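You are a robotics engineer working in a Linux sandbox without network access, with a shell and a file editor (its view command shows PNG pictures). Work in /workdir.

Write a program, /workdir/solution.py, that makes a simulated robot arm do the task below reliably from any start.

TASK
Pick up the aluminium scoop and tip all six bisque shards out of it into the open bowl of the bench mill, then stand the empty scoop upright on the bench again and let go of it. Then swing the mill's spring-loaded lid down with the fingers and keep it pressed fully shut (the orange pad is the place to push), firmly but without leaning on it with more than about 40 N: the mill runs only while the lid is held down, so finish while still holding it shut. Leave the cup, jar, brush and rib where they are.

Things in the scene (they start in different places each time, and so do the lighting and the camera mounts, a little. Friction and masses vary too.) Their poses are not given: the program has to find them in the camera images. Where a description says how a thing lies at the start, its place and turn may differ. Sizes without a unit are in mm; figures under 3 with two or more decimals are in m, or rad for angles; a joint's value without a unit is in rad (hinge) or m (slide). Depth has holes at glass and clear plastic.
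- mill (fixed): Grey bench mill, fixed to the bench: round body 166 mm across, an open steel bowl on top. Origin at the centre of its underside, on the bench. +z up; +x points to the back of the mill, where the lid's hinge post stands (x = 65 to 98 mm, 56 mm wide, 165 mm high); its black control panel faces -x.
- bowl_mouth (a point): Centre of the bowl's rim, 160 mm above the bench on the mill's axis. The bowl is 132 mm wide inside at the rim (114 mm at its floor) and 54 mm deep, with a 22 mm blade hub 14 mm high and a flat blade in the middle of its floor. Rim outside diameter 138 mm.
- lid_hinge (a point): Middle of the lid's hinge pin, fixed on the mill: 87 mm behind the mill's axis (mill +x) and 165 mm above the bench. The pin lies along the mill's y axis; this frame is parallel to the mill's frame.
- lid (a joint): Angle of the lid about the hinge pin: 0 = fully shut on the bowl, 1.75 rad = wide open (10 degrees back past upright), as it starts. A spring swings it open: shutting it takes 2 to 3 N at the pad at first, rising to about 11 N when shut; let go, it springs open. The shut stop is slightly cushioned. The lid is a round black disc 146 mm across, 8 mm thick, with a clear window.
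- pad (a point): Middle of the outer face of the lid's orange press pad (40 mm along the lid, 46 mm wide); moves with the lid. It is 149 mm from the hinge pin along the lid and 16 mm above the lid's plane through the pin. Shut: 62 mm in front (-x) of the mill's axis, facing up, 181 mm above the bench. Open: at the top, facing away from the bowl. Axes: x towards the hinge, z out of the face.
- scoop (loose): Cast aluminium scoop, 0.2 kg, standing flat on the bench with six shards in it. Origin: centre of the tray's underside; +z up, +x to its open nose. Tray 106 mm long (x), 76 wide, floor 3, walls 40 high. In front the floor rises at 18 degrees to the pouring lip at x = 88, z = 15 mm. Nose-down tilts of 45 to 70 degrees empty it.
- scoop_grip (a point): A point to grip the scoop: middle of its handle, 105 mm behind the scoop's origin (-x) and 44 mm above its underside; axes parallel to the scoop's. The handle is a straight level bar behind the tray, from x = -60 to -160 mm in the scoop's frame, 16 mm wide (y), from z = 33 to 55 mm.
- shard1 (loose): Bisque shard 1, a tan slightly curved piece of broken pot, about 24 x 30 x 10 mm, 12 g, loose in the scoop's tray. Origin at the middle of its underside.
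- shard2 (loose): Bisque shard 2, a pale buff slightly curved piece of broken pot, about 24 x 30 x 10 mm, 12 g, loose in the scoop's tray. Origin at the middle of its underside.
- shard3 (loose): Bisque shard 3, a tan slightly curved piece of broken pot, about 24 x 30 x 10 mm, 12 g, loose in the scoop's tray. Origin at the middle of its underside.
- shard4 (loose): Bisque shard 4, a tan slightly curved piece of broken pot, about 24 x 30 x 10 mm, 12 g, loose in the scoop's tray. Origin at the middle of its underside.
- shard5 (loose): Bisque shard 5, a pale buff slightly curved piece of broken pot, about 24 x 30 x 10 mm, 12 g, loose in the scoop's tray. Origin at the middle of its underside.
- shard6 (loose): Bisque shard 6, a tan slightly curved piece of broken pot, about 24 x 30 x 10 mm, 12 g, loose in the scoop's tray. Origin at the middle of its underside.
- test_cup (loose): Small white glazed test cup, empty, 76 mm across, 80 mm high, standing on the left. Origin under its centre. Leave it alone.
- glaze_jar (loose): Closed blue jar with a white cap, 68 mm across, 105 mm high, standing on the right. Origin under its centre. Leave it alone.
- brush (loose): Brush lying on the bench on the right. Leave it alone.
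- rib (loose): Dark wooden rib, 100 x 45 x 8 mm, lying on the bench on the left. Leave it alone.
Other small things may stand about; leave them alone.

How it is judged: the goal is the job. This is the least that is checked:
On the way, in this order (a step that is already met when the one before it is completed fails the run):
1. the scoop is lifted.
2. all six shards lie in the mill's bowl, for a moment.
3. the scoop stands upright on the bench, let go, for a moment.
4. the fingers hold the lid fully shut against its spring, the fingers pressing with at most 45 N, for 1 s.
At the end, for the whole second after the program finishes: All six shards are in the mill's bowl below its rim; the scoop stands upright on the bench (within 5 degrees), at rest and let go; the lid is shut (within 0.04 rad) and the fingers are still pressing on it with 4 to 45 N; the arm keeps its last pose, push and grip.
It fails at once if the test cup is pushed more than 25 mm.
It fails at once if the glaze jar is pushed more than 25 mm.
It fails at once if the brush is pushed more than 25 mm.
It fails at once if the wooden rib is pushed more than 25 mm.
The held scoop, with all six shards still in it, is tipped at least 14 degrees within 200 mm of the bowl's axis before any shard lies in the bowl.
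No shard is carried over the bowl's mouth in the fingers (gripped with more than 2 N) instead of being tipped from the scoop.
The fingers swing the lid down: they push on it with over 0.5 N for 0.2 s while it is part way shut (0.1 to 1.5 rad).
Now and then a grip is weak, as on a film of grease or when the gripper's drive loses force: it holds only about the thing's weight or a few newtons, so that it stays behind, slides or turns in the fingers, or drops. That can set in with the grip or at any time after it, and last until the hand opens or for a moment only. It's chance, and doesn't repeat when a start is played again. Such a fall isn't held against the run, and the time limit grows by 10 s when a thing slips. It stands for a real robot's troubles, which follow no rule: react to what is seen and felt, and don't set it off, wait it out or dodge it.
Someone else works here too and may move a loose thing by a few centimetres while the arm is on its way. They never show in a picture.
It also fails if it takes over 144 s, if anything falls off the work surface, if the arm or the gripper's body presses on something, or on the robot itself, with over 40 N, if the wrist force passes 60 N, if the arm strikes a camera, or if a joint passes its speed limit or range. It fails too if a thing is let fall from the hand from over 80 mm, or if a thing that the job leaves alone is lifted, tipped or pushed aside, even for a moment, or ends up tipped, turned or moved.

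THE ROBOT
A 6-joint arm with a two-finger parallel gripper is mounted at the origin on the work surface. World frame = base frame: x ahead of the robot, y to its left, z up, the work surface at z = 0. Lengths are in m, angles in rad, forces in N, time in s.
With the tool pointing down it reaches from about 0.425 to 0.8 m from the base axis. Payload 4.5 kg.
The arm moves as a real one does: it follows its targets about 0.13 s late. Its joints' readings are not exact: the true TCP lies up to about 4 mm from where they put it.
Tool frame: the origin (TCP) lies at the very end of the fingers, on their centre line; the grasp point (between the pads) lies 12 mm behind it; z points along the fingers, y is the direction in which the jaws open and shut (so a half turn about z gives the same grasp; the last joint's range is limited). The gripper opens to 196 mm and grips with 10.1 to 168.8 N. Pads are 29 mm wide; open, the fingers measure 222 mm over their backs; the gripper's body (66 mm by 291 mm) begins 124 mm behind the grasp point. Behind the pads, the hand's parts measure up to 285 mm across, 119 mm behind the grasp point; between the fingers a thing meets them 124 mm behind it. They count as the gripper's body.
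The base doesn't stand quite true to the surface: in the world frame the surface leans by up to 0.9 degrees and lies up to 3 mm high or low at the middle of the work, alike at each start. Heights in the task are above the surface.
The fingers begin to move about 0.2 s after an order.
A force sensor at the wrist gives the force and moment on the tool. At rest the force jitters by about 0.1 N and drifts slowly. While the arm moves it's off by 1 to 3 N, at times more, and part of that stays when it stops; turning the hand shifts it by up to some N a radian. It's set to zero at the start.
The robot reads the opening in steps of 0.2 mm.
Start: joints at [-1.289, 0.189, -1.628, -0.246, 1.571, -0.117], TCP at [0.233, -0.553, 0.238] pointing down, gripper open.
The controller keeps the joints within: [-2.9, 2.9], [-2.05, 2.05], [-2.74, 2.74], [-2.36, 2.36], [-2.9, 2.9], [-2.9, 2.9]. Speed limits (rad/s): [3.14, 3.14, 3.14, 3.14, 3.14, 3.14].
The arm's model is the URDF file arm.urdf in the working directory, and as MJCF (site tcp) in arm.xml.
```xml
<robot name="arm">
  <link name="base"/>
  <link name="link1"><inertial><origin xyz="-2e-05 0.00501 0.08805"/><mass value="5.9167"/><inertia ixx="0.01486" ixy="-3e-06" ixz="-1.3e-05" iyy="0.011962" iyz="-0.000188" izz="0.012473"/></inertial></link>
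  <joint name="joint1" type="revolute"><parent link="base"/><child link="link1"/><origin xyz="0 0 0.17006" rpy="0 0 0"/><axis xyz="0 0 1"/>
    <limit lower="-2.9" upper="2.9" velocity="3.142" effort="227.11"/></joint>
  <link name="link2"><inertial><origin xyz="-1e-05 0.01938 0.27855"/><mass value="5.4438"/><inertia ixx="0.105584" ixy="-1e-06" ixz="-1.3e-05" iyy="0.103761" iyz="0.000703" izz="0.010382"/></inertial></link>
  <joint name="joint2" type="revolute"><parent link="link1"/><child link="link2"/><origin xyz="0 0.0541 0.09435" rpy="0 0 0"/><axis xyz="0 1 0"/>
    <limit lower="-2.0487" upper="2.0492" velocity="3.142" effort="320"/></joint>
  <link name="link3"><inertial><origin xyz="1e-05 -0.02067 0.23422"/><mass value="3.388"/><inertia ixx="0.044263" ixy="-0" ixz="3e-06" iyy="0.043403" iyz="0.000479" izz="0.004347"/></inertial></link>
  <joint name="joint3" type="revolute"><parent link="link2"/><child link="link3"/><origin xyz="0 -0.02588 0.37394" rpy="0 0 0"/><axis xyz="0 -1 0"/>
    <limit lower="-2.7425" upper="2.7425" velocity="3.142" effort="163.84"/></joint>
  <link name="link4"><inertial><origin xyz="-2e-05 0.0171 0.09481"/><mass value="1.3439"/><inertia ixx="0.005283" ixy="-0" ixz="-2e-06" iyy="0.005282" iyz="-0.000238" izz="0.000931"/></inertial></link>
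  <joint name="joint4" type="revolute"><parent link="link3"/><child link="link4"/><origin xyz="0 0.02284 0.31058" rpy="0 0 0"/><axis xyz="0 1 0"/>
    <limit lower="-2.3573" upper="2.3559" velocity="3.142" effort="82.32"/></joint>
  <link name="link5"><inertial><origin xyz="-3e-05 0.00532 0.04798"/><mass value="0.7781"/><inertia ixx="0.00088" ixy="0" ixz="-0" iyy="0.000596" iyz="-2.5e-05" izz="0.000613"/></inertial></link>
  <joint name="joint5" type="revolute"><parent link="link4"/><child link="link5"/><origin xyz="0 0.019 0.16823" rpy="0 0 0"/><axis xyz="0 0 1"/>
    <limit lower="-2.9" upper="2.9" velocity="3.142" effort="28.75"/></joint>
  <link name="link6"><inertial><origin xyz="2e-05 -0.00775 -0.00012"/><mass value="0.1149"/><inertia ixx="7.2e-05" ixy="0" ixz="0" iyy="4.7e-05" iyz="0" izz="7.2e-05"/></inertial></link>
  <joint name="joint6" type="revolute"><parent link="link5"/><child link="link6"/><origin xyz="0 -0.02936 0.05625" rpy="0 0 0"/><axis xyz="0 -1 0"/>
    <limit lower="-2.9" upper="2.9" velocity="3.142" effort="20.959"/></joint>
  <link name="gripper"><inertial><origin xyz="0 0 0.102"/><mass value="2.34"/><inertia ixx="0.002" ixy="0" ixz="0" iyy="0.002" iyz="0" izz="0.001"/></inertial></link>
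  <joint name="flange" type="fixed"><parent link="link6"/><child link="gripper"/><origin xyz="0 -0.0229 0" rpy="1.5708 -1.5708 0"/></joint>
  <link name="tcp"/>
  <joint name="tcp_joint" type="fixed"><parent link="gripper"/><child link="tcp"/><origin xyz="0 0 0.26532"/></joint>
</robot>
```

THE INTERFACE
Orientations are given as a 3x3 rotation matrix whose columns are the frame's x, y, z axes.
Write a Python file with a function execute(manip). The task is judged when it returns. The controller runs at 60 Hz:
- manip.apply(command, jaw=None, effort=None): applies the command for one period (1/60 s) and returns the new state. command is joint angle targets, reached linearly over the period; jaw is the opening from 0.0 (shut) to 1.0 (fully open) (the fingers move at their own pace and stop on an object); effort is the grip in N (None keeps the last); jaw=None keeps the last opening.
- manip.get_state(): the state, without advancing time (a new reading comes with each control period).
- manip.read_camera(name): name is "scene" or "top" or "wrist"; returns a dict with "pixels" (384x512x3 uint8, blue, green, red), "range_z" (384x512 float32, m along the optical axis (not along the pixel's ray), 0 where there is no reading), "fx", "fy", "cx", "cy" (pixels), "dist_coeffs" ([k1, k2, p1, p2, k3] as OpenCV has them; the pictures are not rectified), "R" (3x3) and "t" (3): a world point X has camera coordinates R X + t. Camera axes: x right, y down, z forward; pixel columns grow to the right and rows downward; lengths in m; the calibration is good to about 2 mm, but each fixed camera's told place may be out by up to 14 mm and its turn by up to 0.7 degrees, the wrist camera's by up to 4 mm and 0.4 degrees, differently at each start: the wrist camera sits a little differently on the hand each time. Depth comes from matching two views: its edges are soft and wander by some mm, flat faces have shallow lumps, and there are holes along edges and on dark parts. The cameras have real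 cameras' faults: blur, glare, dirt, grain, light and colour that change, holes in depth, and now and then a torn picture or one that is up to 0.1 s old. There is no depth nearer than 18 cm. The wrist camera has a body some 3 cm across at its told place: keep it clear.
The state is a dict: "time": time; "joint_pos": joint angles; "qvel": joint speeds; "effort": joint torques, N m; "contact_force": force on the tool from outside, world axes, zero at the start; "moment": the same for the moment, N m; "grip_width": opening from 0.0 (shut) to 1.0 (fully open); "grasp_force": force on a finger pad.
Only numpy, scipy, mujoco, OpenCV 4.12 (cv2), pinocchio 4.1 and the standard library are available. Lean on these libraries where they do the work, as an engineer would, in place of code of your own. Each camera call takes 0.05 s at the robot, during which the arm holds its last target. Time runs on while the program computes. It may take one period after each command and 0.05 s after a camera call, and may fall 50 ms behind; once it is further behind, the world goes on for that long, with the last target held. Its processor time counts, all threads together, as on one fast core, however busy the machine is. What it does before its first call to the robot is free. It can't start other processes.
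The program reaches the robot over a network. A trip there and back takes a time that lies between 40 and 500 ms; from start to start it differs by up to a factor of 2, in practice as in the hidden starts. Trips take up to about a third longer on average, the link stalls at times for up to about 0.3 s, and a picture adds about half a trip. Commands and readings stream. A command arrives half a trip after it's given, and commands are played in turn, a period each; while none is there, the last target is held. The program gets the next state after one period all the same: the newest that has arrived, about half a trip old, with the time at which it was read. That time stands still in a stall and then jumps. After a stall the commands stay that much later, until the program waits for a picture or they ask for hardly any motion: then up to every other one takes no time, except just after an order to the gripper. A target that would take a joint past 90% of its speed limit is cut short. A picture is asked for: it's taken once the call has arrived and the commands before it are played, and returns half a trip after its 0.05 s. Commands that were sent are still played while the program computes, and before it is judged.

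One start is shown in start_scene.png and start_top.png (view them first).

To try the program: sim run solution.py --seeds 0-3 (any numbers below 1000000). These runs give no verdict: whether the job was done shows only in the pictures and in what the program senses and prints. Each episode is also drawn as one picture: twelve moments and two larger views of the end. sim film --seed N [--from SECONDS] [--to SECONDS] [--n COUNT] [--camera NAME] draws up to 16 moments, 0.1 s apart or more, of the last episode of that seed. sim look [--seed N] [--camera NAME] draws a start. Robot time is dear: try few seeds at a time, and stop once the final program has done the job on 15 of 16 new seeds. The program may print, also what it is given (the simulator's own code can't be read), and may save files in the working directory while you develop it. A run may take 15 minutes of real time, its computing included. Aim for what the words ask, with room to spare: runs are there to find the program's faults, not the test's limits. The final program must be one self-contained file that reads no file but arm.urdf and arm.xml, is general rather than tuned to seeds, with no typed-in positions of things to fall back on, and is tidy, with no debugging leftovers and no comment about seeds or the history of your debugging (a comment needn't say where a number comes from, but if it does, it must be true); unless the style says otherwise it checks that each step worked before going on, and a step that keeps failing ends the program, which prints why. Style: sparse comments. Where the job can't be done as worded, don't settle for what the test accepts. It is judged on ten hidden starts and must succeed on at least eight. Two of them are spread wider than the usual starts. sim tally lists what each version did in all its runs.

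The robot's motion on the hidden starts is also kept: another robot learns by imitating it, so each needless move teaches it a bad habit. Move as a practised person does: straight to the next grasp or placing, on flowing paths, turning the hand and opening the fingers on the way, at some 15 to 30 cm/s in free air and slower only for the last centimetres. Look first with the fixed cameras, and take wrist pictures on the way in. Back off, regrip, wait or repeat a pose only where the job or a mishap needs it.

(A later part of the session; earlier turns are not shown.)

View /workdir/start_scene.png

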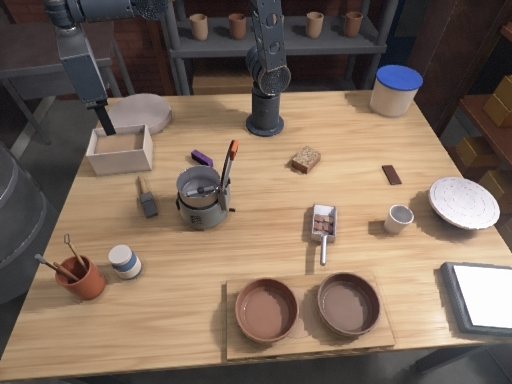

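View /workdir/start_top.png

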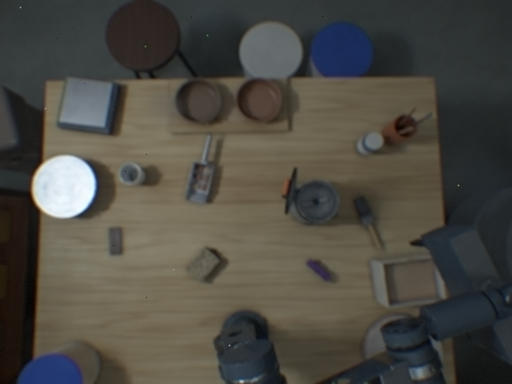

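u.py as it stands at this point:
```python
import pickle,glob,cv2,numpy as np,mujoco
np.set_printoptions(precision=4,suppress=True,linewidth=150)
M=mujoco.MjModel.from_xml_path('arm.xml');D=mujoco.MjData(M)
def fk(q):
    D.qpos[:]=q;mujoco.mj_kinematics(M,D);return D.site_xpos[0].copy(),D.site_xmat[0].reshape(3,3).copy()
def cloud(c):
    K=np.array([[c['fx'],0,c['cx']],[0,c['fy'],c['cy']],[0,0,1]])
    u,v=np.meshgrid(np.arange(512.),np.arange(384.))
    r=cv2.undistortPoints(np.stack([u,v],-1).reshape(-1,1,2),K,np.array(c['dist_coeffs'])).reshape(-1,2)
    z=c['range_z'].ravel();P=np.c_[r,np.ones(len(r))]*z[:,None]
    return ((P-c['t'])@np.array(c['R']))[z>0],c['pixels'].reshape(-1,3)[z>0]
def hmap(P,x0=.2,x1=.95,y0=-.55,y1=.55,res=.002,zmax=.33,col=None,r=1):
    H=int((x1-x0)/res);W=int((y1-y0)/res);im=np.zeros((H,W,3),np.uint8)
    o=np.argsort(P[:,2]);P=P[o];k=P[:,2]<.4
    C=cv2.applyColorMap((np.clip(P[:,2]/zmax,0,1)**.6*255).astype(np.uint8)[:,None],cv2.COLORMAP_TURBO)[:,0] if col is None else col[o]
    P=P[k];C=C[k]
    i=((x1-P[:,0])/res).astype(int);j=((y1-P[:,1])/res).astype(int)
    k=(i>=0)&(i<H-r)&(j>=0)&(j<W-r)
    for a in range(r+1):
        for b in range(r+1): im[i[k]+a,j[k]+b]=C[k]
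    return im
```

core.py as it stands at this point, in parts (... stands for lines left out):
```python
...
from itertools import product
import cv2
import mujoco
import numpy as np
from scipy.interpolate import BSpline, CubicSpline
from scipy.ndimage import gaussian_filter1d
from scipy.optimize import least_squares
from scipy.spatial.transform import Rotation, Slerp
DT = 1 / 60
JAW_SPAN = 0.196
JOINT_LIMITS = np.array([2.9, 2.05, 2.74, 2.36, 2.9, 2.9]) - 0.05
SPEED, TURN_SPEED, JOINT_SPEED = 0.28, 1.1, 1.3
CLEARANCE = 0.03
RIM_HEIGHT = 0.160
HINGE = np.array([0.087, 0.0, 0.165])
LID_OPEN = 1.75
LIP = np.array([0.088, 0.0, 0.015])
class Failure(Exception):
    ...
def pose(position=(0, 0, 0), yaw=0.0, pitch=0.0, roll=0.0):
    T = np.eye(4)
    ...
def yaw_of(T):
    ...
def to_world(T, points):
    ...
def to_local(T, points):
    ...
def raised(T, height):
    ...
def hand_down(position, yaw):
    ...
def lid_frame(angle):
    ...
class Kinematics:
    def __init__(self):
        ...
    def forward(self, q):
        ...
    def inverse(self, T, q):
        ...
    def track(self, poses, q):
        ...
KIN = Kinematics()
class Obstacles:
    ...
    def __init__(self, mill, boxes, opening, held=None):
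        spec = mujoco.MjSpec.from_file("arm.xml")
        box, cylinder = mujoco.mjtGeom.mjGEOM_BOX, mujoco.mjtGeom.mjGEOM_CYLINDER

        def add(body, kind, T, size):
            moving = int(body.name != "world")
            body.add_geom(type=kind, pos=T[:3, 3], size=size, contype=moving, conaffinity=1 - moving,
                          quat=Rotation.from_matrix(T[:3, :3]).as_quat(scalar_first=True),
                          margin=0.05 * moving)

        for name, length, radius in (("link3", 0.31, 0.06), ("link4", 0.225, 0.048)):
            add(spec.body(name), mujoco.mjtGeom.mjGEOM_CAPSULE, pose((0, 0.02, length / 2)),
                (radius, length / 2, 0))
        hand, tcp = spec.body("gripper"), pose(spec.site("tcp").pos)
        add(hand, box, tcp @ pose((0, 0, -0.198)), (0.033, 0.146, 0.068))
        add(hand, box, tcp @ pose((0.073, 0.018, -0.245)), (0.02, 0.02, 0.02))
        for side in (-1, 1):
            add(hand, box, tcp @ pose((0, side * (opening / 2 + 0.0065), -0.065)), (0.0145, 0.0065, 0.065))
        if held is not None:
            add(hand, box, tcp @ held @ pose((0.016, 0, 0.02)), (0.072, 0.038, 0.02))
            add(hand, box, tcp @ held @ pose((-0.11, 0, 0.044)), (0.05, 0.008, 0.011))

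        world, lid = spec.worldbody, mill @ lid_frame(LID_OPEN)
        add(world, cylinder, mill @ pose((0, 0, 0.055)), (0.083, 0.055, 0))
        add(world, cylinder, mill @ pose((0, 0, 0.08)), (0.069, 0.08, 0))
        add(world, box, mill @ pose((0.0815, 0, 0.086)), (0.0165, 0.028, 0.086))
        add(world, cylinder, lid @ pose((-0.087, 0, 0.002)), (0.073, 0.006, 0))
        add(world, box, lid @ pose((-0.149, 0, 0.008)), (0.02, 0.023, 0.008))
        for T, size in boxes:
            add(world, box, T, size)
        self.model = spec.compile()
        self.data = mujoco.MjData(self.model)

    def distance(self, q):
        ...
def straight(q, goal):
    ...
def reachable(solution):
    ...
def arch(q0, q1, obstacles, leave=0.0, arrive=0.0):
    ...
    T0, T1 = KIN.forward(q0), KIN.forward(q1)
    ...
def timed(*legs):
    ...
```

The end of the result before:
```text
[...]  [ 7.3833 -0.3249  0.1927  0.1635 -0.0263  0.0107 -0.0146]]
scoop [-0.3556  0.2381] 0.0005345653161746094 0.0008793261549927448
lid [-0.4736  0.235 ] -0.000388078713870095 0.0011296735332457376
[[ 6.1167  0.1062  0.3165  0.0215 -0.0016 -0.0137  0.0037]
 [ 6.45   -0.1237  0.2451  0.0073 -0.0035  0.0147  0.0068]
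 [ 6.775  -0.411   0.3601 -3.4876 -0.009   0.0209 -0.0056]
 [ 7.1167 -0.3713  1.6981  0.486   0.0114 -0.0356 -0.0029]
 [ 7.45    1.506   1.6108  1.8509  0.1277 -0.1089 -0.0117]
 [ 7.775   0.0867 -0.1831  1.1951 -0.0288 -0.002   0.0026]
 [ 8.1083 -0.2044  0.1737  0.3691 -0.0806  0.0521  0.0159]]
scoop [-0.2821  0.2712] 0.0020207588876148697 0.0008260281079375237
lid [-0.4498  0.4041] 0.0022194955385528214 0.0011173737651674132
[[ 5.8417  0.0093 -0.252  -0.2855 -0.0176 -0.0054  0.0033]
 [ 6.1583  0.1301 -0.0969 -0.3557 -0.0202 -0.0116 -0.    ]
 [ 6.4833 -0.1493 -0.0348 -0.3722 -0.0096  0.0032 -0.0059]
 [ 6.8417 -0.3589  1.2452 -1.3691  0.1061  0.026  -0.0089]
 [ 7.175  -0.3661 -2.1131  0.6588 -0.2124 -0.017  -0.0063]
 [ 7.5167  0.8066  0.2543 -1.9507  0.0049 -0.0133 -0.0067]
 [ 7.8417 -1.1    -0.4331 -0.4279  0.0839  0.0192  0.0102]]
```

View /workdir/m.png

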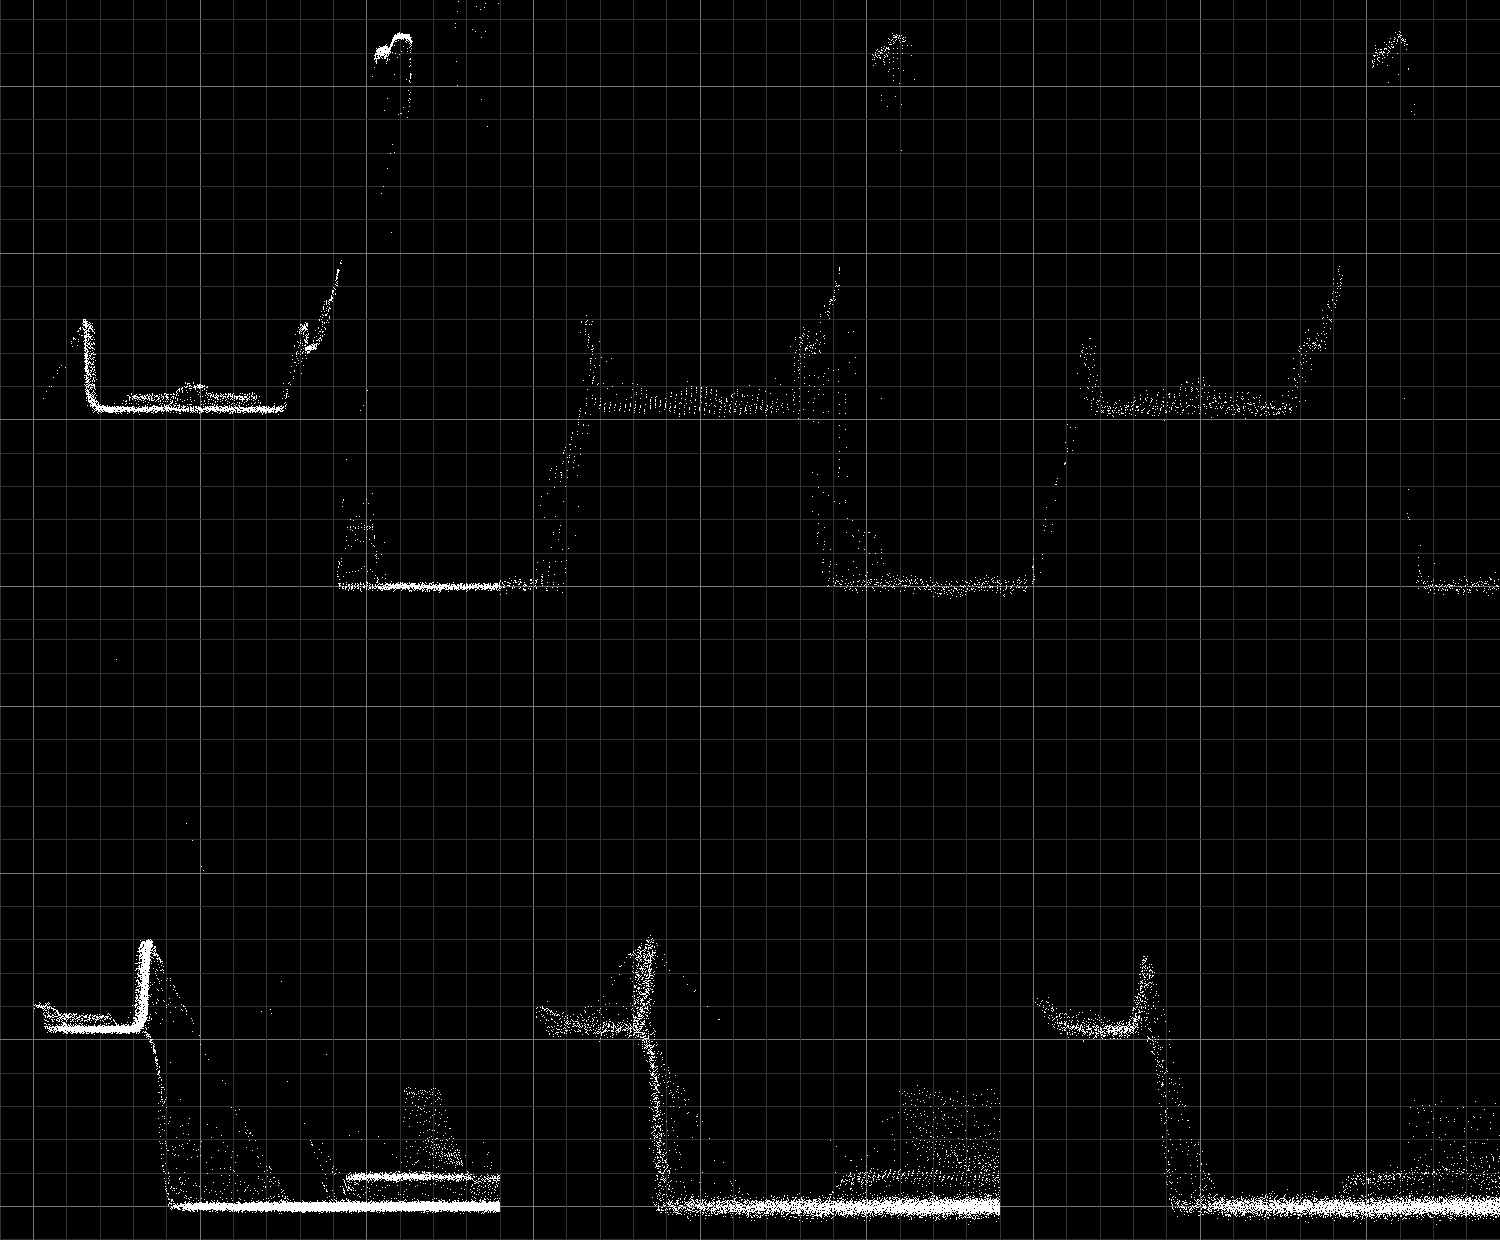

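```bash
cd /workdir; python3 - <<'E'
s=open('core.py').read()
s=s.replace('''        hand, tcp = spec''','''        add(spec.body("link4"), cylinder, pose((0, -0.04, 0), roll=np.pi / 2), (0.058, 0.085, 0))
        hand, tcp = spec''')
open('core.py','w').write(s)
E
cat > per.py <<'E'


# ---------------------------------------------------------------- perception

def point_cloud(picture):
    rows, columns = np.nonzero(picture["range_z"])
    K = np.array([[picture["fx"], 0, picture["cx"]], [0, picture["fy"], picture["cy"]], [0, 0, 1]])
    pixels = np.column_stack([columns, rows]).astype(np.float32)[:, None]
    rays = cv2.undistortPoints(pixels, K, np.asarray(picture["dist_coeffs"], float))[:, 0]
    local = np.column_stack([rays, np.ones(len(rays))]) * picture["range_z"][rows, columns, None]
    return (local - picture["t"]) @ np.asarray(picture["R"])


class View:
    """A picture's points in the world, with their heights above the bench as that picture shows it."""

    def __init__(self, picture):
        self.points = P = point_cloud(picture)
        flat = P[(P[:, 0] > 0) & (np.hypot(P[:, 0], P[:, 1]) < 0.85) & (np.abs(P[:, 2]) < 0.04)][::11]
        if len(flat) < 200:
            raise Failure("a picture does not show the bench")
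        A = np.column_stack([flat[:, :2], np.ones(len(flat))])
        self.plane = np.array([0, 0, np.percentile(flat[:, 2], 35)])
        for tolerance in (0.012, 0.008, 0.005, 0.004, 0.003):
            near = np.abs(flat[:, 2] - A @ self.plane) < tolerance
            self.plane = np.linalg.lstsq(A[near], flat[near, 2], rcond=None)[0]
        self.relief = np.column_stack([P[:, :2], P[:, 2] - self.bench(P[:, :2])])

    def bench(self, xy):
        return xy @ self.plane[:2] + self.plane[2]

    def on_bench(self, T):
        return raised(T, self.bench(T[:2, 3]))


def height_map(points, corner, shape, cell):
    """Highest point in each cell, -1 where there is none."""
    index = np.rint((points[:, :2] - corner) / cell).astype(int)
    inside = np.all((index >= 0) & (index < shape), axis=1)
    heights = np.full(shape, -1, np.float32)
    np.maximum.at(heights, tuple(index[inside].T), points[inside, 2].astype(np.float32))
    return heights


def search(points, template, centre, half_size, yaws, cap):
    """Slide and turn a height template over the points; returns the best pose and its misfit."""
    cell, n = 0.005, 36
    steps = np.rint(np.array(half_size) / cell).astype(int) + n
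    corner = centre - steps * cell
    heights = height_map(points[points[:, 2] < 0.2], corner, tuple(2 * steps + 1), cell)
    seen, heights = (heights > -1).astype(np.float32), np.clip(heights, 0, cap)
    x, y = np.mgrid[-n:n + 1, -n:n + 1] * cell

    def correlate(image, kernel):
        return cv2.matchTemplate(image, kernel.astype(np.float32), cv2.TM_CCORR)

    found = []
    for yaw in yaws:
        model, mask = template(np.cos(yaw) * x + np.sin(yaw) * y, np.cos(yaw) * y - np.sin(yaw) * x)
        model = cv2.GaussianBlur(model, (0, 0), 0.7) * mask
        energy = correlate(seen, model ** 2) + 0.1 * np.sum(model ** 2)
        misfit = 1 + (correlate(heights ** 2, mask) - 2 * correlate(heights, model)) / energy
        best = np.unravel_index(misfit.argmin(), misfit.shape)
        found.append((misfit[best], yaw, *(corner + (np.array(best) + n) * cell)))
    misfit, yaw, x, y = min(found)
    return pose((x, y, 0), yaw), misfit


def scoop_template(x, y):
    y = np.abs(y)
    tray = np.where((y > 0.031) | (x < -0.049), 0.03, 0.012) * ((x > -0.056) & (x < 0.088) & (y < 0.038))
    heights = np.where((x > -0.16) & (x < -0.053) & (y < 0.009), 0.05, tray)
    return heights, (x > -0.175) & (x < 0.1) & (y < np.where(x > -0.07, 0.055, 0.035))


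def mill_template(x, y):
    r = np.hypot(x, y)
    return np.where(r < 0.055, 0.11, 0.14) * (r < 0.072), (r < 0.072) | ((r > 0.095) & (r < 0.115))


def box_distance(p, centre, half, rounding=0.0):
    d = np.abs(p - centre) - half + rounding
    return np.linalg.norm(np.maximum(d, 0), axis=1) + np.minimum(d.max(1), 0) - rounding


def handle_distance(p):
    return box_distance(p, (-0.105, 0, 0.044), (0.055, 0.008, 0.011), 0.006)


def scoop_distance(p):
    mirrored = np.column_stack([p[:, 0], np.abs(p[:, 1]), p[:, 2]])
    return np.min([handle_distance(p),
                   box_distance(p, (-0.0535, 0, 0.02), (0.002, 0.038, 0.02)),
                   box_distance(mirrored, (0.01, 0.0365, 0.02), (0.065, 0.0015, 0.02)),
                   box_distance(p, (0.015, 0, 0.007), (0.07, 0.038, 0.007))], axis=0)


def mill_distance(p):
    wall = np.hypot(p[:, 0], p[:, 1]) - np.interp(p[:, 2], (0.106, RIM_HEIGHT), (0.059, 0.0675))
    lid = to_local(lid_frame(LID_OPEN), p)
    disc = np.hypot(np.maximum(np.hypot(lid[:, 0] + 0.087, lid[:, 1]) - 0.073, 0), lid[:, 2])
    pad = box_distance(lid, (-0.149, 0, 0.01), (0.02, 0.023, 0.006))
    return np.where(p[:, 2] < 0.17, wall, np.minimum(np.maximum(disc - 0.003, 0), pad))


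def hand_distance(p):
    return box_distance(p, (0, 0, -0.198), (0.033, 0.1455, 0.0675))


def fit(points, distance, T, free, scale=0.002):
    """Refine T in its free coordinates (0-5: x, y, z, yaw, pitch, roll); also gives the inlier count."""
    local = to_local(T, points)
    stride = len(local) // 1500 + 1
    if len(local) < 20:
        return T, 0

    def step(values):
        v = np.zeros(6)
        v[list(free)] = values
        return pose(v[:3], *v[3:] * 10)

    values = np.zeros(len(free))
    for width in (3 * scale, scale):
        values = least_squares(lambda v: distance(to_local(step(v), local[::stride])), values,
                               loss="cauchy", f_scale=width, x_scale=0.01, max_nfev=20, ftol=1e-4).x
    return T @ step(values), np.count_nonzero(np.abs(distance(to_local(step(values), local))) < 2 * scale)


def within(points, T, low, high):
    local = to_local(T, points)
    return points[np.all((local > low) & (local < high), axis=1)]


def find_scoop(view, centre, half_size, yaws):
    """Pose of the scoop standing on the bench, or None."""
    T, misfit = search(view.relief, scoop_template, centre, half_size, yaws, 0.08)
    points = within(view.relief, T, (-0.175, -0.05, 0.022), (0.07, 0.05, 0.065))
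    points = points[scoop_distance(to_local(T, points)) < 0.012]
    T, count = fit(points, scoop_distance, T, (0, 1, 3))
    print("scoop", misfit, count, len(points), T[:2, 3], np.degrees(yaw_of(T)))  # DEV
    return view.on_bench(T) if misfit < 0.55 and count > 30 else None


def find_mill(view, centre, half_size):
    """Pose of the mill with its lid open, or None."""
    T, misfit = search(view.relief, mill_template, centre, half_size, [0.0], 0.2)
    near = within(view.relief, T, (-0.16, -0.16, 0.125), (0.16, 0.16, 0.34))
    radius = np.linalg.norm(near[:, :2] - T[:2, 3], axis=1)
    lid = near[(near[:, 2] > 0.24) & (radius < 0.15)]
    if misfit > 0.4 or len(lid) < 30:
        return None
    x, y = np.median(lid[:, :2], axis=0) - T[:2, 3]
    T = pose(T[:3, 3], np.arctan2(y, x))
    local = to_local(T, near)
    bowl = (near[:, 2] < 0.165) & (radius < 0.08) & (local[:, 0] < 0.05)
    points = near[bowl | ((near[:, 2] > 0.2) & (mill_distance(local) < 0.025))]
    T, count = fit(points, mill_distance, T, (0, 1, 3))
    print("mill", misfit, count, len(points), T[:2, 3], np.degrees(yaw_of(T)))  # DEV
    return view.on_bench(T) if count > 100 else None


def camera_offset(view, hand):
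    """Shift that brings a fixed camera's points onto the gripper's body at its known pose."""
    points = within(view.points, hand, (-0.065, -0.18, -0.29), (0.065, 0.18, -0.2))
    points = points[np.abs(to_local(hand, points)[:, 1]) > 0.06]
    T, count = fit(points, hand_distance, hand, (0, 1, 2))
    print("offset", count, len(points), hand[:3, 3] - T[:3, 3])  # DEV
    return hand[:3, 3] - T[:3, 3] if count > 150 else np.zeros(3)


def clutter_boxes(view, mill, scoop, hand):
    """Upright boxes round everything else that stands in the arm's reach."""
    P = view.relief
    radius = np.hypot(P[:, 0], P[:, 1])
    P = P[(radius > 0.3) & (radius < 1.0) & (P[:, 0] > 0.1) & (P[:, 2] > 0.012) & (P[:, 2] < 0.23)]
    P = P[(box_distance(to_local(scoop, P), (-0.036, 0, 0), (0.124, 0.038, 0.06)) > 0.015)
          & (box_distance(to_local(mill, P), (0.03, 0, 0), (0.115, 0.085, 0.4)) > 0.025)
          & (box_distance(to_local(hand, P), (0, 0, -0.2), (0.033, 0.146, 0.2)) > 0.04)]
    cell, corner = 0.01, np.array([0.0, -1.0])
    heights = height_map(P, corner, (101, 201), cell)
    solid = cv2.morphologyEx((heights > 0).astype(np.uint8), cv2.MORPH_OPEN, np.ones((2, 2), np.uint8))
    count, labels = cv2.connectedComponents(solid & (heights > 0), connectivity=4)
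    boxes = []
    for label in range(1, count):
        cells = np.argwhere(labels == label)
        if len(cells) > 5:
            (x, y), size, angle = cv2.minAreaRect((corner + cells * cell).astype(np.float32))
            top = np.percentile(heights[labels == label], 97)
            boxes.append((pose((x, y, top / 2), np.radians(angle)), (*(np.array(size) + cell) / 2, top / 2)))
    return boxes
E
cat > task.py <<'E'


# ---------------------------------------------------------------- the job

WORK_CENTRE, WORK_HALF_SIZE = np.array([0.55, 0.0]), (0.3, 0.55)
ALL_YAWS = np.radians(np.arange(0, 360, 8))


def pour_poses(mill, heading):
    """Scoop poses that tip it nose down with the lip held just over the bowl."""
    bowl = pose(mill[:3, 3] + (0, 0, RIM_HEIGHT), heading)
    s = np.linspace(0, 1, 15)
    return [bowl @ pose((-0.03 + 0.008 * k, 0, 0.03 - 0.024 * k), pitch=np.radians(12 + 56 * k)) @ pose(-LIP)
            for k in s]


def lid_poses(mill, yaw):
    poses = []
    for angle in np.linspace(LID_OPEN + 0.1, 0.05, 30):
        along = np.interp(angle, (0.1, 0.9), (0.160, 0.148))
        edge = to_world(lid_frame(angle), (-along, 0, 0.016))
        poses.append(mill @ hand_down(edge + (0.013, 0, 0), yaw))
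    return poses


class Job:
    def __init__(self, manip):
        self.manip = manip
        self.state = manip.get_state()
        self.q = np.array(self.state["joint_pos"])

    def send(self, q, **gripper):
        self.q = q
        self.state = self.manip.apply(q, **gripper)

    def move(self, *legs, **gripper):
        for q in timed(*legs):
            self.send(q, **gripper)
            gripper = {}

    def wait(self, seconds, **gripper):
        for _ in range(round(seconds / DT)):
            self.send(self.q, **gripper)
            gripper = {}

    def hand(self):
        return KIN.forward(self.q)

    def look(self, camera):
        return View(self.manip.read_camera(camera))

    def obstacles(self, opening, held=None):
        return Obstacles(self.mill, self.boxes, opening, held)

    def run(self):
        view = self.look("top")
        self.mill = find_mill(view, WORK_CENTRE, WORK_HALF_SIZE)
        scoop = find_scoop(view, WORK_CENTRE, WORK_HALF_SIZE, ALL_YAWS)
        self.boxes = clutter_boxes(view, self.mill, scoop, self.hand())
        self.mill[2, 3] = scoop[2, 3] = 0
        grip = hand_down((-0.085, 0, 0.022), np.pi)
        q1 = KIN.inverse(raised(scoop @ grip, 0.1), self.q)
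        self.move((arch(self.q, q1, self.obstacles(0.1), arrive=0.02), 1), jaw=0.1 / JAW_SPAN)
        self.wait(0.12)
        off = camera_offset(self.look("top"), self.hand())
        self.mill[:2, 3] += off[:2]
        view = self.look("wrist")
        scoop = find_scoop(view, scoop[:2, 3], (0.08, 0.08), yaw_of(scoop) + np.radians(np.arange(-30, 31, 6)))
        self.mill[2, 3] = scoop[2, 3]
        print("mill corrected", self.mill[:3, 3])
        a = straight(self.q, raised(scoop @ grip, 0.04))
        b = straight(a[-1], scoop @ grip)
        print("grasp room", self.obstacles(0.1).distance(b[-1]))
        self.move((a, 0.7), (b, 0.4))
        self.wait(0.1, jaw=0.0, effort=60)
        while self.state["grasp_force"] < 20:
            self.wait(DT)
        print("gripped", self.state["time"], self.state["grip_width"] * JAW_SPAN)
        q_grasp = self.q
        self.move((straight(self.q, raised(self.hand(), 0.035)), 0.5))
        self.wait(0.1)
        view = self.look("wrist")
        T = self.hand() @ np.linalg.inv(grip)
        pts = within(view.points, T, (-0.2, -0.012, 0.02), (-0.1, 0.012, 0.1))
        T2, n = fit(pts, handle_distance, T, (0, 1, 2, 4))
        print("inhand", n, len(pts), (np.linalg.inv(T) @ T2)[:3])
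        held = np.linalg.inv(grip)
        obstacles = self.obstacles(0.016, held)
        options = []
        for heading in yaw_of(self.mill) + np.radians(np.arange(-110, 111, 10)):
            poses = [T @ grip for T in pour_poses(self.mill, heading)]
            path = KIN.track(poses, self.q)
            if path is None:
                continue
            room = min(obstacles.distance(q) for q in path[:2])
            room_hand = min(self.obstacles(0.016).distance(q) for q in path[::7])
            cost = np.abs(path[0] - self.q).sum() + np.abs(path[-1] - path[0]).sum()
            print(round(np.degrees(heading)), round(room, 3), round(room_hand, 3), round(cost, 2), np.round(path[-1], 2))
            if room > 0.012 and room_hand > 0.035:
                options.append((cost, heading, path))
        _, heading, path = min(options, key=lambda o: o[0])
        print("heading", np.degrees(heading))
        self.move((arch(self.q, path[0], obstacles, leave=0.04), 0.9), (path, 0.5))
        self.wait(0.5)
        self.look("scene")
        above = straight(q_grasp, raised(KIN.forward(q_grasp), 0.03))[::-1]
        self.move((path[::-1], 1), (arch(path[0], above[0], obstacles, arrive=0.04), 1), (above, 0.3))
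        self.wait(0.1)
        self.wait(0.4, jaw=0.06 / JAW_SPAN)
        up = straight(self.q, raised(self.hand(), 0.06))
        q1 = KIN.inverse(self.mill @ hand_down((0.16, 0, 0.36), -np.pi / 2), self.q)
        rows = timed((up, 0.7), (arch(up[-1], q1, self.obstacles(0.06), leave=0.03), 1))
        for i, q in enumerate(rows):
            self.send(q, **(dict(jaw=0.0, effort=20) if i == 50 else {}))
        self.wait(0.12)
        self.mill = find_mill(self.look("wrist"), self.mill[:2, 3], (0.04, 0.04))
        poses = lid_poses(self.mill, -np.pi / 2)
        a = straight(self.q, poses[0])
        self.move((a, 0.6), (KIN.track(poses, a[-1]), 0.55))
        T = self.hand()
        for i in range(400):
            self.send(KIN.inverse(raised(T, -0.004 * i * DT), self.q))
            if self.state["contact_force"][2] > 22:
                break
        self.wait(2)


def execute(manip):
    try:
        Job(manip).run()
    except Failure as failure:
        print("Stopped:", failure)
E
cat > wrap.py <<'E'

import pickle as _p, time as _t, traceback as _tb
_execute=execute
class _Log:
    def __init__(s,m): s.m=m;s.S=[];s.P=[]
    def get_state(s): return s.m.get_state()
    def apply(s,q,**k):
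        st=s.m.apply(q,**k);s.S.append((np.array(q),k,st));return st
    def read_camera(s,n):
        c=s.m.read_camera(n);s.P.append((n,len(s.S),c));return c
def execute(m):
    np.set_printoptions(precision=4,suppress=True,linewidth=150)
    l=_Log(m);f=f'd/run_{_t.time_ns()}.pkl';print(f)
    try:_execute(l)
    except Exception:print(_tb.format_exc())
    _p.dump((l.S,l.P),open(f,'wb'))
E
cat core.py per.py task.py > sol.py; python3 - <<'E'
from u import *
import sol,time
for f in sorted(glob.glob('d/ex1*')):
    o=pickle.load(open(f,'rb'));print()
    for n in('top','scene'):
        t=time.time();v=sol.View(o[n]);m=sol.find_mill(v,sol.WORK_CENTRE,sol.WORK_HALF_SIZE);s=sol.find_scoop(v,sol.WORK_CENTRE,sol.WORK_HALF_SIZE,sol.ALL_YAWS)
        h=sol.KIN.forward([-1.289, 0.189, -1.628, -0.246, 1.571, -0.117]);sol.camera_offset(v,h)
        if n=='top':b=sol.clutter_boxes(v,m,s,h);print(len(b),time.time()-t);s0=s
    sol.find_mill(sol.View(o['lid']),m[:2,3],(.04,.04));sol.find_scoop(sol.View(o['scoop']),s0[:2,3],(.08,.08),sol.yaw_of(s0)+np.radians(np.arange(-30,31,6)))
for T,z in b:print(T[:3,3],np.array(z))
E
```

```text

mill 0.14851337813084176 518 603 [0.5178 0.293 ] 44.919693550757685
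scoop 0.30399895811286914 138 173 [ 0.525  -0.1876] 133.8721079707508
offset 3036 3090 [-0.0066  0.0007 -0.0055]
9 0.23668670654296875
mill 0.17097959649152605 699 823 [0.5025 0.3001] 43.96775860836086
scoop 0.5555239092859416 78 110 [ 0.2931 -0.1953] 40.92459507672589
offset 1030 1051 [ 0.0079 -0.0042  0.0106]
mill 0.15331640013249803 3882 4000 [0.502  0.2927] 44.47873578105751
scoop 0.8564898716996591 2485 2633 [ 0.509  -0.1825] 132.37307271943786

mill 0.17094834195153086 561 641 [0.4669 0.2914] 40.1720430942576
scoop 0.3094025919077852 173 219 [ 0.567  -0.2164] 165.64145988755186
offset 2908 2954 [-0.002  -0.0016 -0.0042]
10 0.19995689392089844
mill 0.17006872002829343 650 802 [0.4522 0.2899] 40.073486715869564
scoop 0.3789621744092826 336 381 [ 0.5468 -0.2161] 165.13052443329454
offset 1251 1312 [ 0.0102  0.0056 -0.0107]
mill 0.15799787625399075 3972 4097 [0.4533 0.2914] 41.043795777426745
scoop 0.7201191542475426 2538 2668 [ 0.5562 -0.2149] 166.34314710434285

mill 0.11932617035505977 377 428 [ 0.5331 -0.1238] 82.80758905771178
scoop 0.373638620269389 242 281 [0.5944 0.2201] 130.2300979893204
offset 2575 2609 [ 0.0111 -0.0129  0.0102]
12 0.19942212104797363
mill 0.1595791292768255 804 905 [ 0.5484 -0.1409] 83.94207436663635
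scoop 0.42083536877124406 316 362 [0.607  0.2002] 130.7793594669918
offset 1214 1242 [-0.0041  0.0055  0.0099]
mill 0.16131233843059056 3910 4023 [ 0.5403 -0.1353] 83.6911297814267
scoop 1.1409098481438376 0 15 [0.5494 0.3001] 160.2300979893204

mill 0.11881836823299541 408 461 [ 0.5814 -0.3011] 65.45252490367918
scoop 0.4324671581565652 218 264 [0.5126 0.2741] 133.1375418392611
offset 2771 2823 [-0.0006  0.007  -0.0124]
11 0.21379876136779785
mill 0.18384050523338347 804 881 [ 0.582  -0.2911] 67.5142517104241
scoop 0.41409470161470396 251 298 [0.5098 0.2829] 132.92169711716335
offset 1114 1159 [-0.0001  0.0034  0.0038]
mill 0.18008827217626788 3746 3846 [ 0.5794 -0.2886] 66.44749008529085
scoop 1.0493461907656916 2566 2708 [0.5081 0.2861] 133.49084014918395
[ 0.1948 -0.573   0.0569] [0.0818 0.1072 0.0569]
[ 0.2275 -0.2775  0.0203] [0.0545 0.0227 0.0203]
[0.28   0.145  0.0232] [0.0227 0.0439 0.0232]
[ 0.3392 -0.0388  0.0109] [0.0494 0.0175 0.0109]
[ 0.4324 -0.4482  0.0125] [0.096  0.025  0.0125]
[0.55   0.665  0.0422] [0.11   0.115  0.0422]
[0.535  0.46   0.0377] [0.045  0.04   0.0377]
[ 0.645  -0.46    0.0547] [0.04   0.035  0.0547]
[ 0.7292 -0.5812  0.097 ] [0.0535 0.0549 0.097 ]
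[0.7813 0.5272 0.0305] [0.0652 0.12   0.0305]
[ 0.8453 -0.0389  0.0328] [0.2247 0.1047 0.0328]
```

```bash
cd /workdir; python3 - <<'E'
s=open('per.py').read()
a=s.index('def point_cloud');b=s.index('class View')
s=s[:a]+'''def point_cloud(picture, hand=None):
    """World points of a picture; given the hand's pose, without the fingers and their soft edges."""
    depth = picture["range_z"]
    K = np.array([[picture["fx"], 0, picture["cx"]], [0, picture["fy"], picture["cy"]], [0, 0, 1]])
    pixels = np.indices(depth.shape, np.float32)[::-1].reshape(2, -1).T.copy()
    rays = cv2.undistortPoints(pixels[:, None], K, np.asarray(picture["dist_coeffs"], float))[:, 0]
    local = np.column_stack([rays, np.ones(len(rays))]) * depth.reshape(-1, 1)
    points, keep = (local - picture["t"]) @ np.asarray(picture["R"]), depth > 0
    if hand is not None:
        x, _, z = to_local(hand, points).T
        fingers = keep & ((x < 0.02) & (z < 0.004)).reshape(depth.shape)
        keep &= cv2.dilate(fingers.astype(np.uint8), np.ones((7, 7), np.uint8)) == 0
    return points[keep.ravel()]


'''+s[b:]
s=s.replace('''def __init__(self, picture):
        self.points = P = point_cloud(picture)''','''def __init__(self, picture, hand=None):
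        self.points = P = point_cloud(picture, hand)''')
s=s.replace("(x < 0.02) & (z < 0.004)","(np.abs(x) < 0.02) & (z < 0.004)")
open('per.py','w').write(s)
s=open('task.py').read()
s=s.replace("View(self.manip.read_camera(camera))",'View(self.manip.read_camera(camera), self.hand() if camera == "wrist" else None)')
open('task.py','w').write(s)
E
cat core.py per.py task.py > sol.py; python3 - <<'E'
from u import *
import sol,time
for f in sorted(glob.glob('d/ex1*')):
    o=pickle.load(open(f,'rb'));print()
    v=sol.View(o['top']);s0=sol.find_scoop(v,sol.WORK_CENTRE,sol.WORK_HALF_SIZE,sol.ALL_YAWS)
    t=time.time();v=sol.View(o['scoop'],sol.KIN.forward(o['scoopq']));print(time.time()-t)
    sol.find_scoop(v,s0[:2,3],(.08,.08),sol.yaw_of(s0)+np.radians(np.arange(-30,31,6)));print(time.time()-t)
E
```

```text

scoop 0.30399895811286914 138 173 [ 0.525  -0.1876] 133.8721079707508
0.03345489501953125
scoop 0.49072588301545006 2474 2624 [ 0.5112 -0.1851] 132.3691317458799
0.09839653968811035

scoop 0.3094025919077852 173 219 [ 0.567  -0.2164] 165.64145988755186
0.028011322021484375
scoop 0.4773591387975209 2534 2671 [ 0.5563 -0.2146] 166.23866088352707
0.08290553092956543

scoop 0.373638620269389 242 281 [0.5944 0.2201] 130.2300979893204
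0.030200481414794922
scoop 0.5680036512708382 2699 2854 [0.6043 0.2035] 130.79916179885603
0.08808231353759766

scoop 0.4324671581565652 218 264 [0.5126 0.2741] 133.1375418392611
0.03443193435668945
scoop 0.5371384315550602 2561 2694 [0.5106 0.2837] 133.41087329396902
0.10931229591369629
```

```bash
cd /workdir; sed -i 's/if misfit < 0.55 and count > 30/if misfit < 0.75 and count > max(40, 0.65 * len(points))/' per.py; cat core.py per.py task.py wrap.py > dev.py; sim run dev.py --seeds 0-1
```

```text
seed 0: stopped at 28.59 s: the force at the wrist passed 60 N (28.59 s, 0.3 s of it while the program computed)
  peaks (forces smoothed over 0.04 s; joint_speed as a share of its limit): {'wrist_N': 60.74, 'joint_speed': 0.38}
  printed:
    d/run_1799222259107323110.pkl
    mill 0.17094834195153086 561 641 [0.4669 0.2914] 40.1720430942576
    scoop 0.3094025919077852 173 219 [ 0.567  -0.2164] 165.64145988755186
    offset 1798 1906 [-0.0056  0.0076 -0.0047]
    scoop 0.6696963050023018 2463 2598 [ 0.5562 -0.2151] 166.39663608110874
    mill corrected [0.4613 0.2989 0.0007]
    grasp room 0.04348028217693798
    gripped 6.9667 0.0156510737913486
    inhand 1965 1985 [[ 1.     -0.     -0.0097  0.001 ]
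     [ 0.      1.      0.      0.0002]
     [ 0.0097 -0.      1.     -0.0006]]
    -70 0.014 0.042 6.67 [ 0.05  0.14 -1.6   0.46  2.66 -2.26]
    -60 0.014 0.044 7.72 [ 0.08  0.31 -1.29  0.8   2.56 -2.48]
    -50 0.014 0.033 8.68 [ 0.11  0.47 -0.99  1.05  2.45 -2.63]
    -40 0.014 0.019 9.58 [ 0.14  0.65 -0.67  1.28  2.33 -2.75]
    100 0.014 0.016 9.57 [ 0.77  0.64 -0.71  1.16  0.69  2.64]
    110 0.014 0.016 8.49 [ 0.8   0.46 -1.07  0.86  0.58  2.48]
    120 0.014 0.02 7.26 [ 0.82  0.29 -1.42  0.49  0.48  2.25]
    130 0.014 0.033 5.81 [ 0.84  0.16 -1.79 -0.05  0.41  1.92]
    140 0.014 0.044 5.57 [ 0.84  0.17 -2.11 -0.8   0.39  1.48]
    150 0.014 0.042 5.88 [ 0.83  0.37 -2.26 -1.55  0.44  1.03]
    heading 140.1720430942576
    mill 0.15173734644792947 4300 4812 [0.4536 0.2914] 40.916997584563305
seed 1: stopped at 31.29 s: the force at the wrist passed 60 N (31.29 s, 0.67 s of it while the program computed)
  peaks (forces smoothed over 0.04 s; joint_speed as a share of its limit): {'wrist_N': 60.07, 'joint_speed': 0.38}
  printed:
    d/run_1799222259146575098.pkl
    mill 0.11932617035505977 377 428 [ 0.5331 -0.1238] 82.80758905771178
    scoop 0.373638620269389 242 281 [0.5944 0.2201] 130.2300979893204
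    offset 1105 1244 [ 0.0067 -0.0117  0.002 ]
    scoop 0.503324302620501 2751 2891 [0.604  0.2036] 130.7985088743096
    mill corrected [ 0.5398 -0.1355  0.0012]
    grasp room 0.00492652659429281
    gripped 8.3833 0.015871511450381678
    inhand 1895 1912 [[ 1.      0.     -0.0039  0.002 ]
     [ 0.      1.     -0.     -0.0039]
     [ 0.0039  0.      1.     -0.0005]]
    53 0.014 0.029 8.48 [-0.05  0.68 -0.65  1.19  0.7   2.64]
    63 0.014 0.033 7.35 [-0.02  0.48 -1.03  0.88  0.58  2.48]
    73 0.014 0.037 6.08 [-0.    0.31 -1.39  0.5   0.48  2.26]
    83 0.014 0.039 4.58 [ 0.01  0.17 -1.76 -0.04  0.41  1.92]
    93 0.014 0.037 4.33 [ 0.02  0.19 -2.09 -0.79  0.39  1.48]
    103 0.014 0.033 4.99 [ 0.01  0.38 -2.23 -1.53  0.44  1.04]
    113 0.014 0.029 5.41 [-0.02  0.55 -2.26 -2.02  0.56  0.7 ]
    123 0.014 0.023 5.63 [-0.06  0.63 -2.27 -2.31  0.73  0.47]
    heading 92.80758905771178
    mill 0.14858754823351872 4031 4489 [ 0.5403 -0.1353] 83.42778240493584
seed 0 drawn, picture: /workdir/pics/film_14_0.png
seed 1 drawn, picture: /workdir/pics/film_14_1.png
2 run
```

View /workdir/pics/film_14_0.png

View /workdir/pics/film_14_1.png

```bash
cd /workdir; cat > tr.py <<'E'
from u import *
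import sys
S,P=pickle.load(open(sys.argv[1],'rb'));t0,t1,k=map(float,sys.argv[2:5])
print([(n,i,S[min(i,len(S)-1)][2]['time']) for n,i,_ in P])
for i,(q,kw,s) in enumerate(S):
    if t0<=s['time']<=t1 and (i%k==0 or kw):
        print(i,'%.2f'%s['time'],fk(q)[0],fk(s['joint_pos'])[0],np.round(s['contact_force'],1),np.round(s['moment'],2),'%.1f %.1f'%(s['grip_width']*196,s['grasp_force']),kw or '')
E
ls d/run*; python3 tr.py d/run_1799222259107323110.pkl 22 40 6;  python3 tr.py d/run_1799222259107323110.pkl 5 20 15
```

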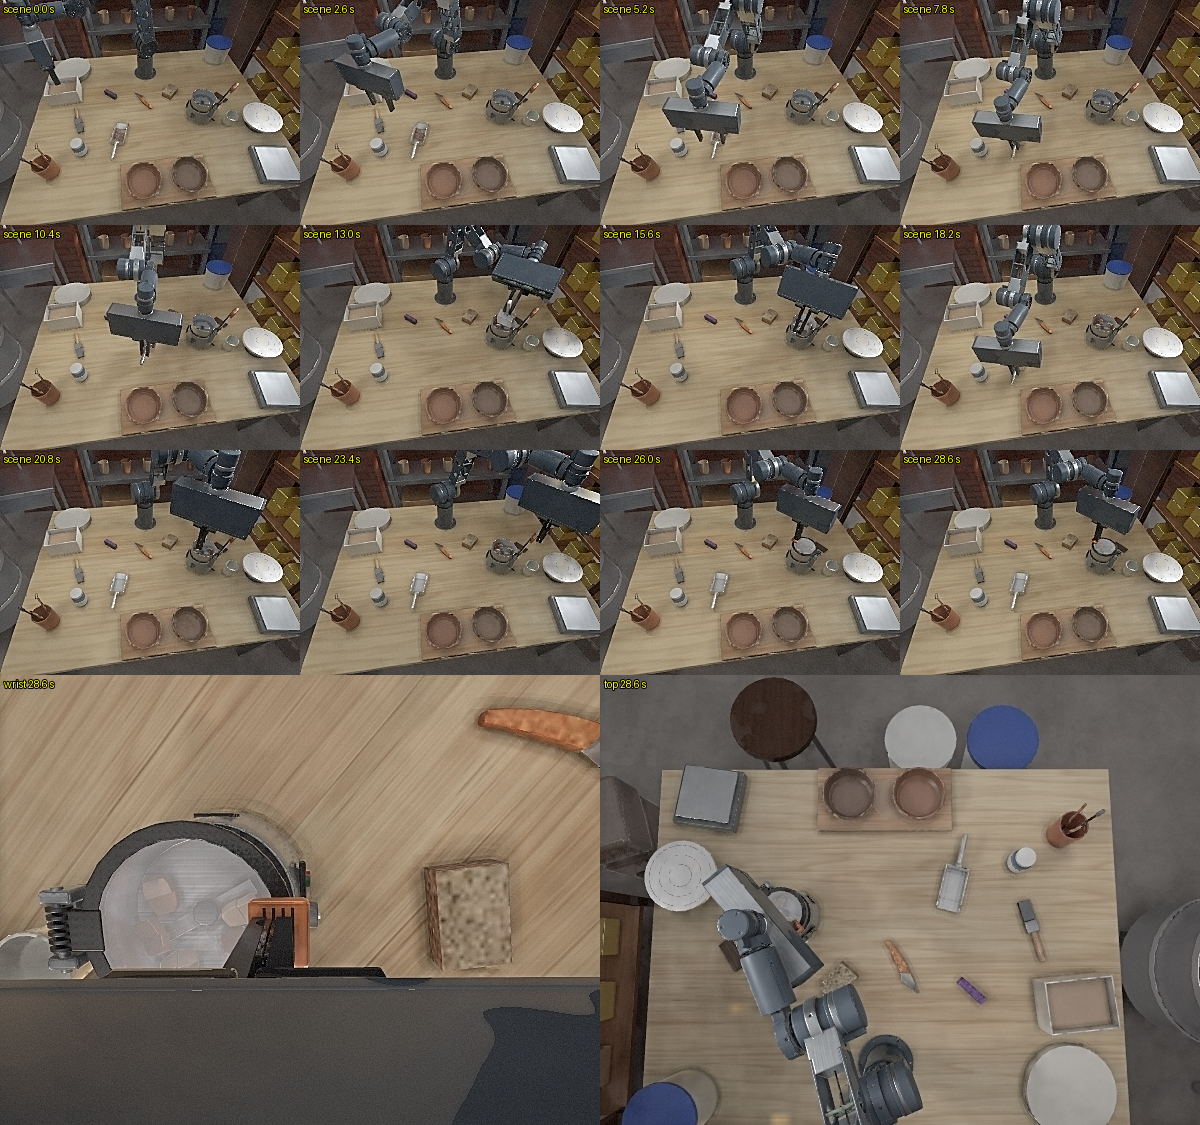

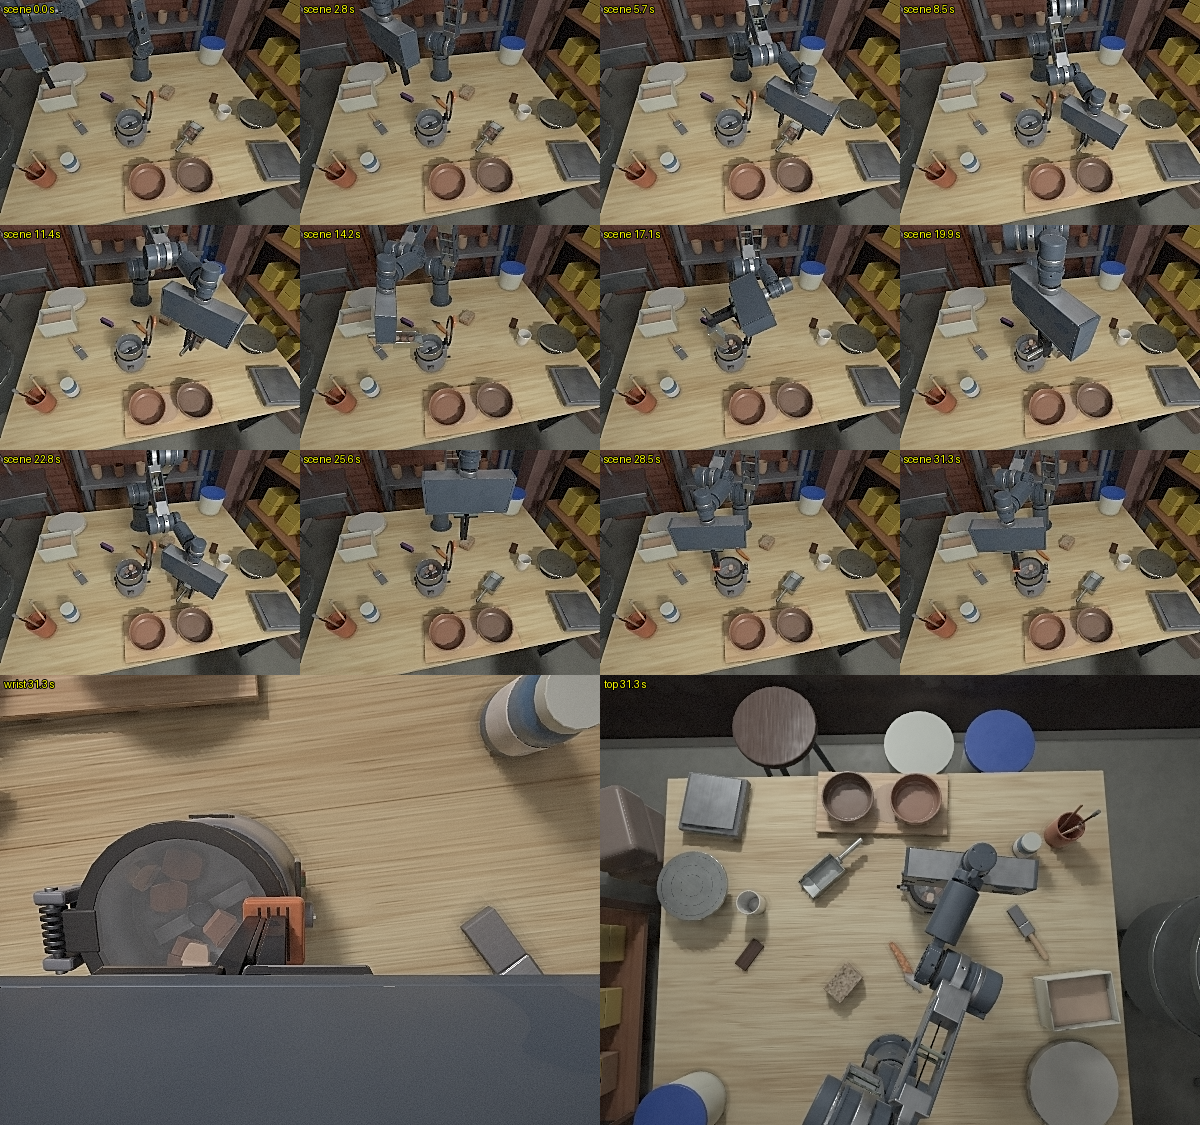

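```text
ls: cannot access 'd/run*': No such file or directory
Traceback (most recent call last):
  File "/workdir/tr.py", line 3, in <module>
    S,P=pickle.load(open(sys.argv[1],'rb'));t0,t1,k=map(float,sys.argv[2:5])
                    ~~~~^^^^^^^^^^^^^^^^^^
FileNotFoundError: [Errno 2] No such file or directory: 'd/run_1799222259107323110.pkl'
Traceback (most recent call last):
  File "/workdir/tr.py", line 3, in <module>
    S,P=pickle.load(open(sys.argv[1],'rb'));t0,t1,k=map(float,sys.argv[2:5])
                    ~~~~^^^^^^^^^^^^^^^^^^
FileNotFoundError: [Errno 2] No such file or directory: 'd/run_1799222259107323110.pkl'
```

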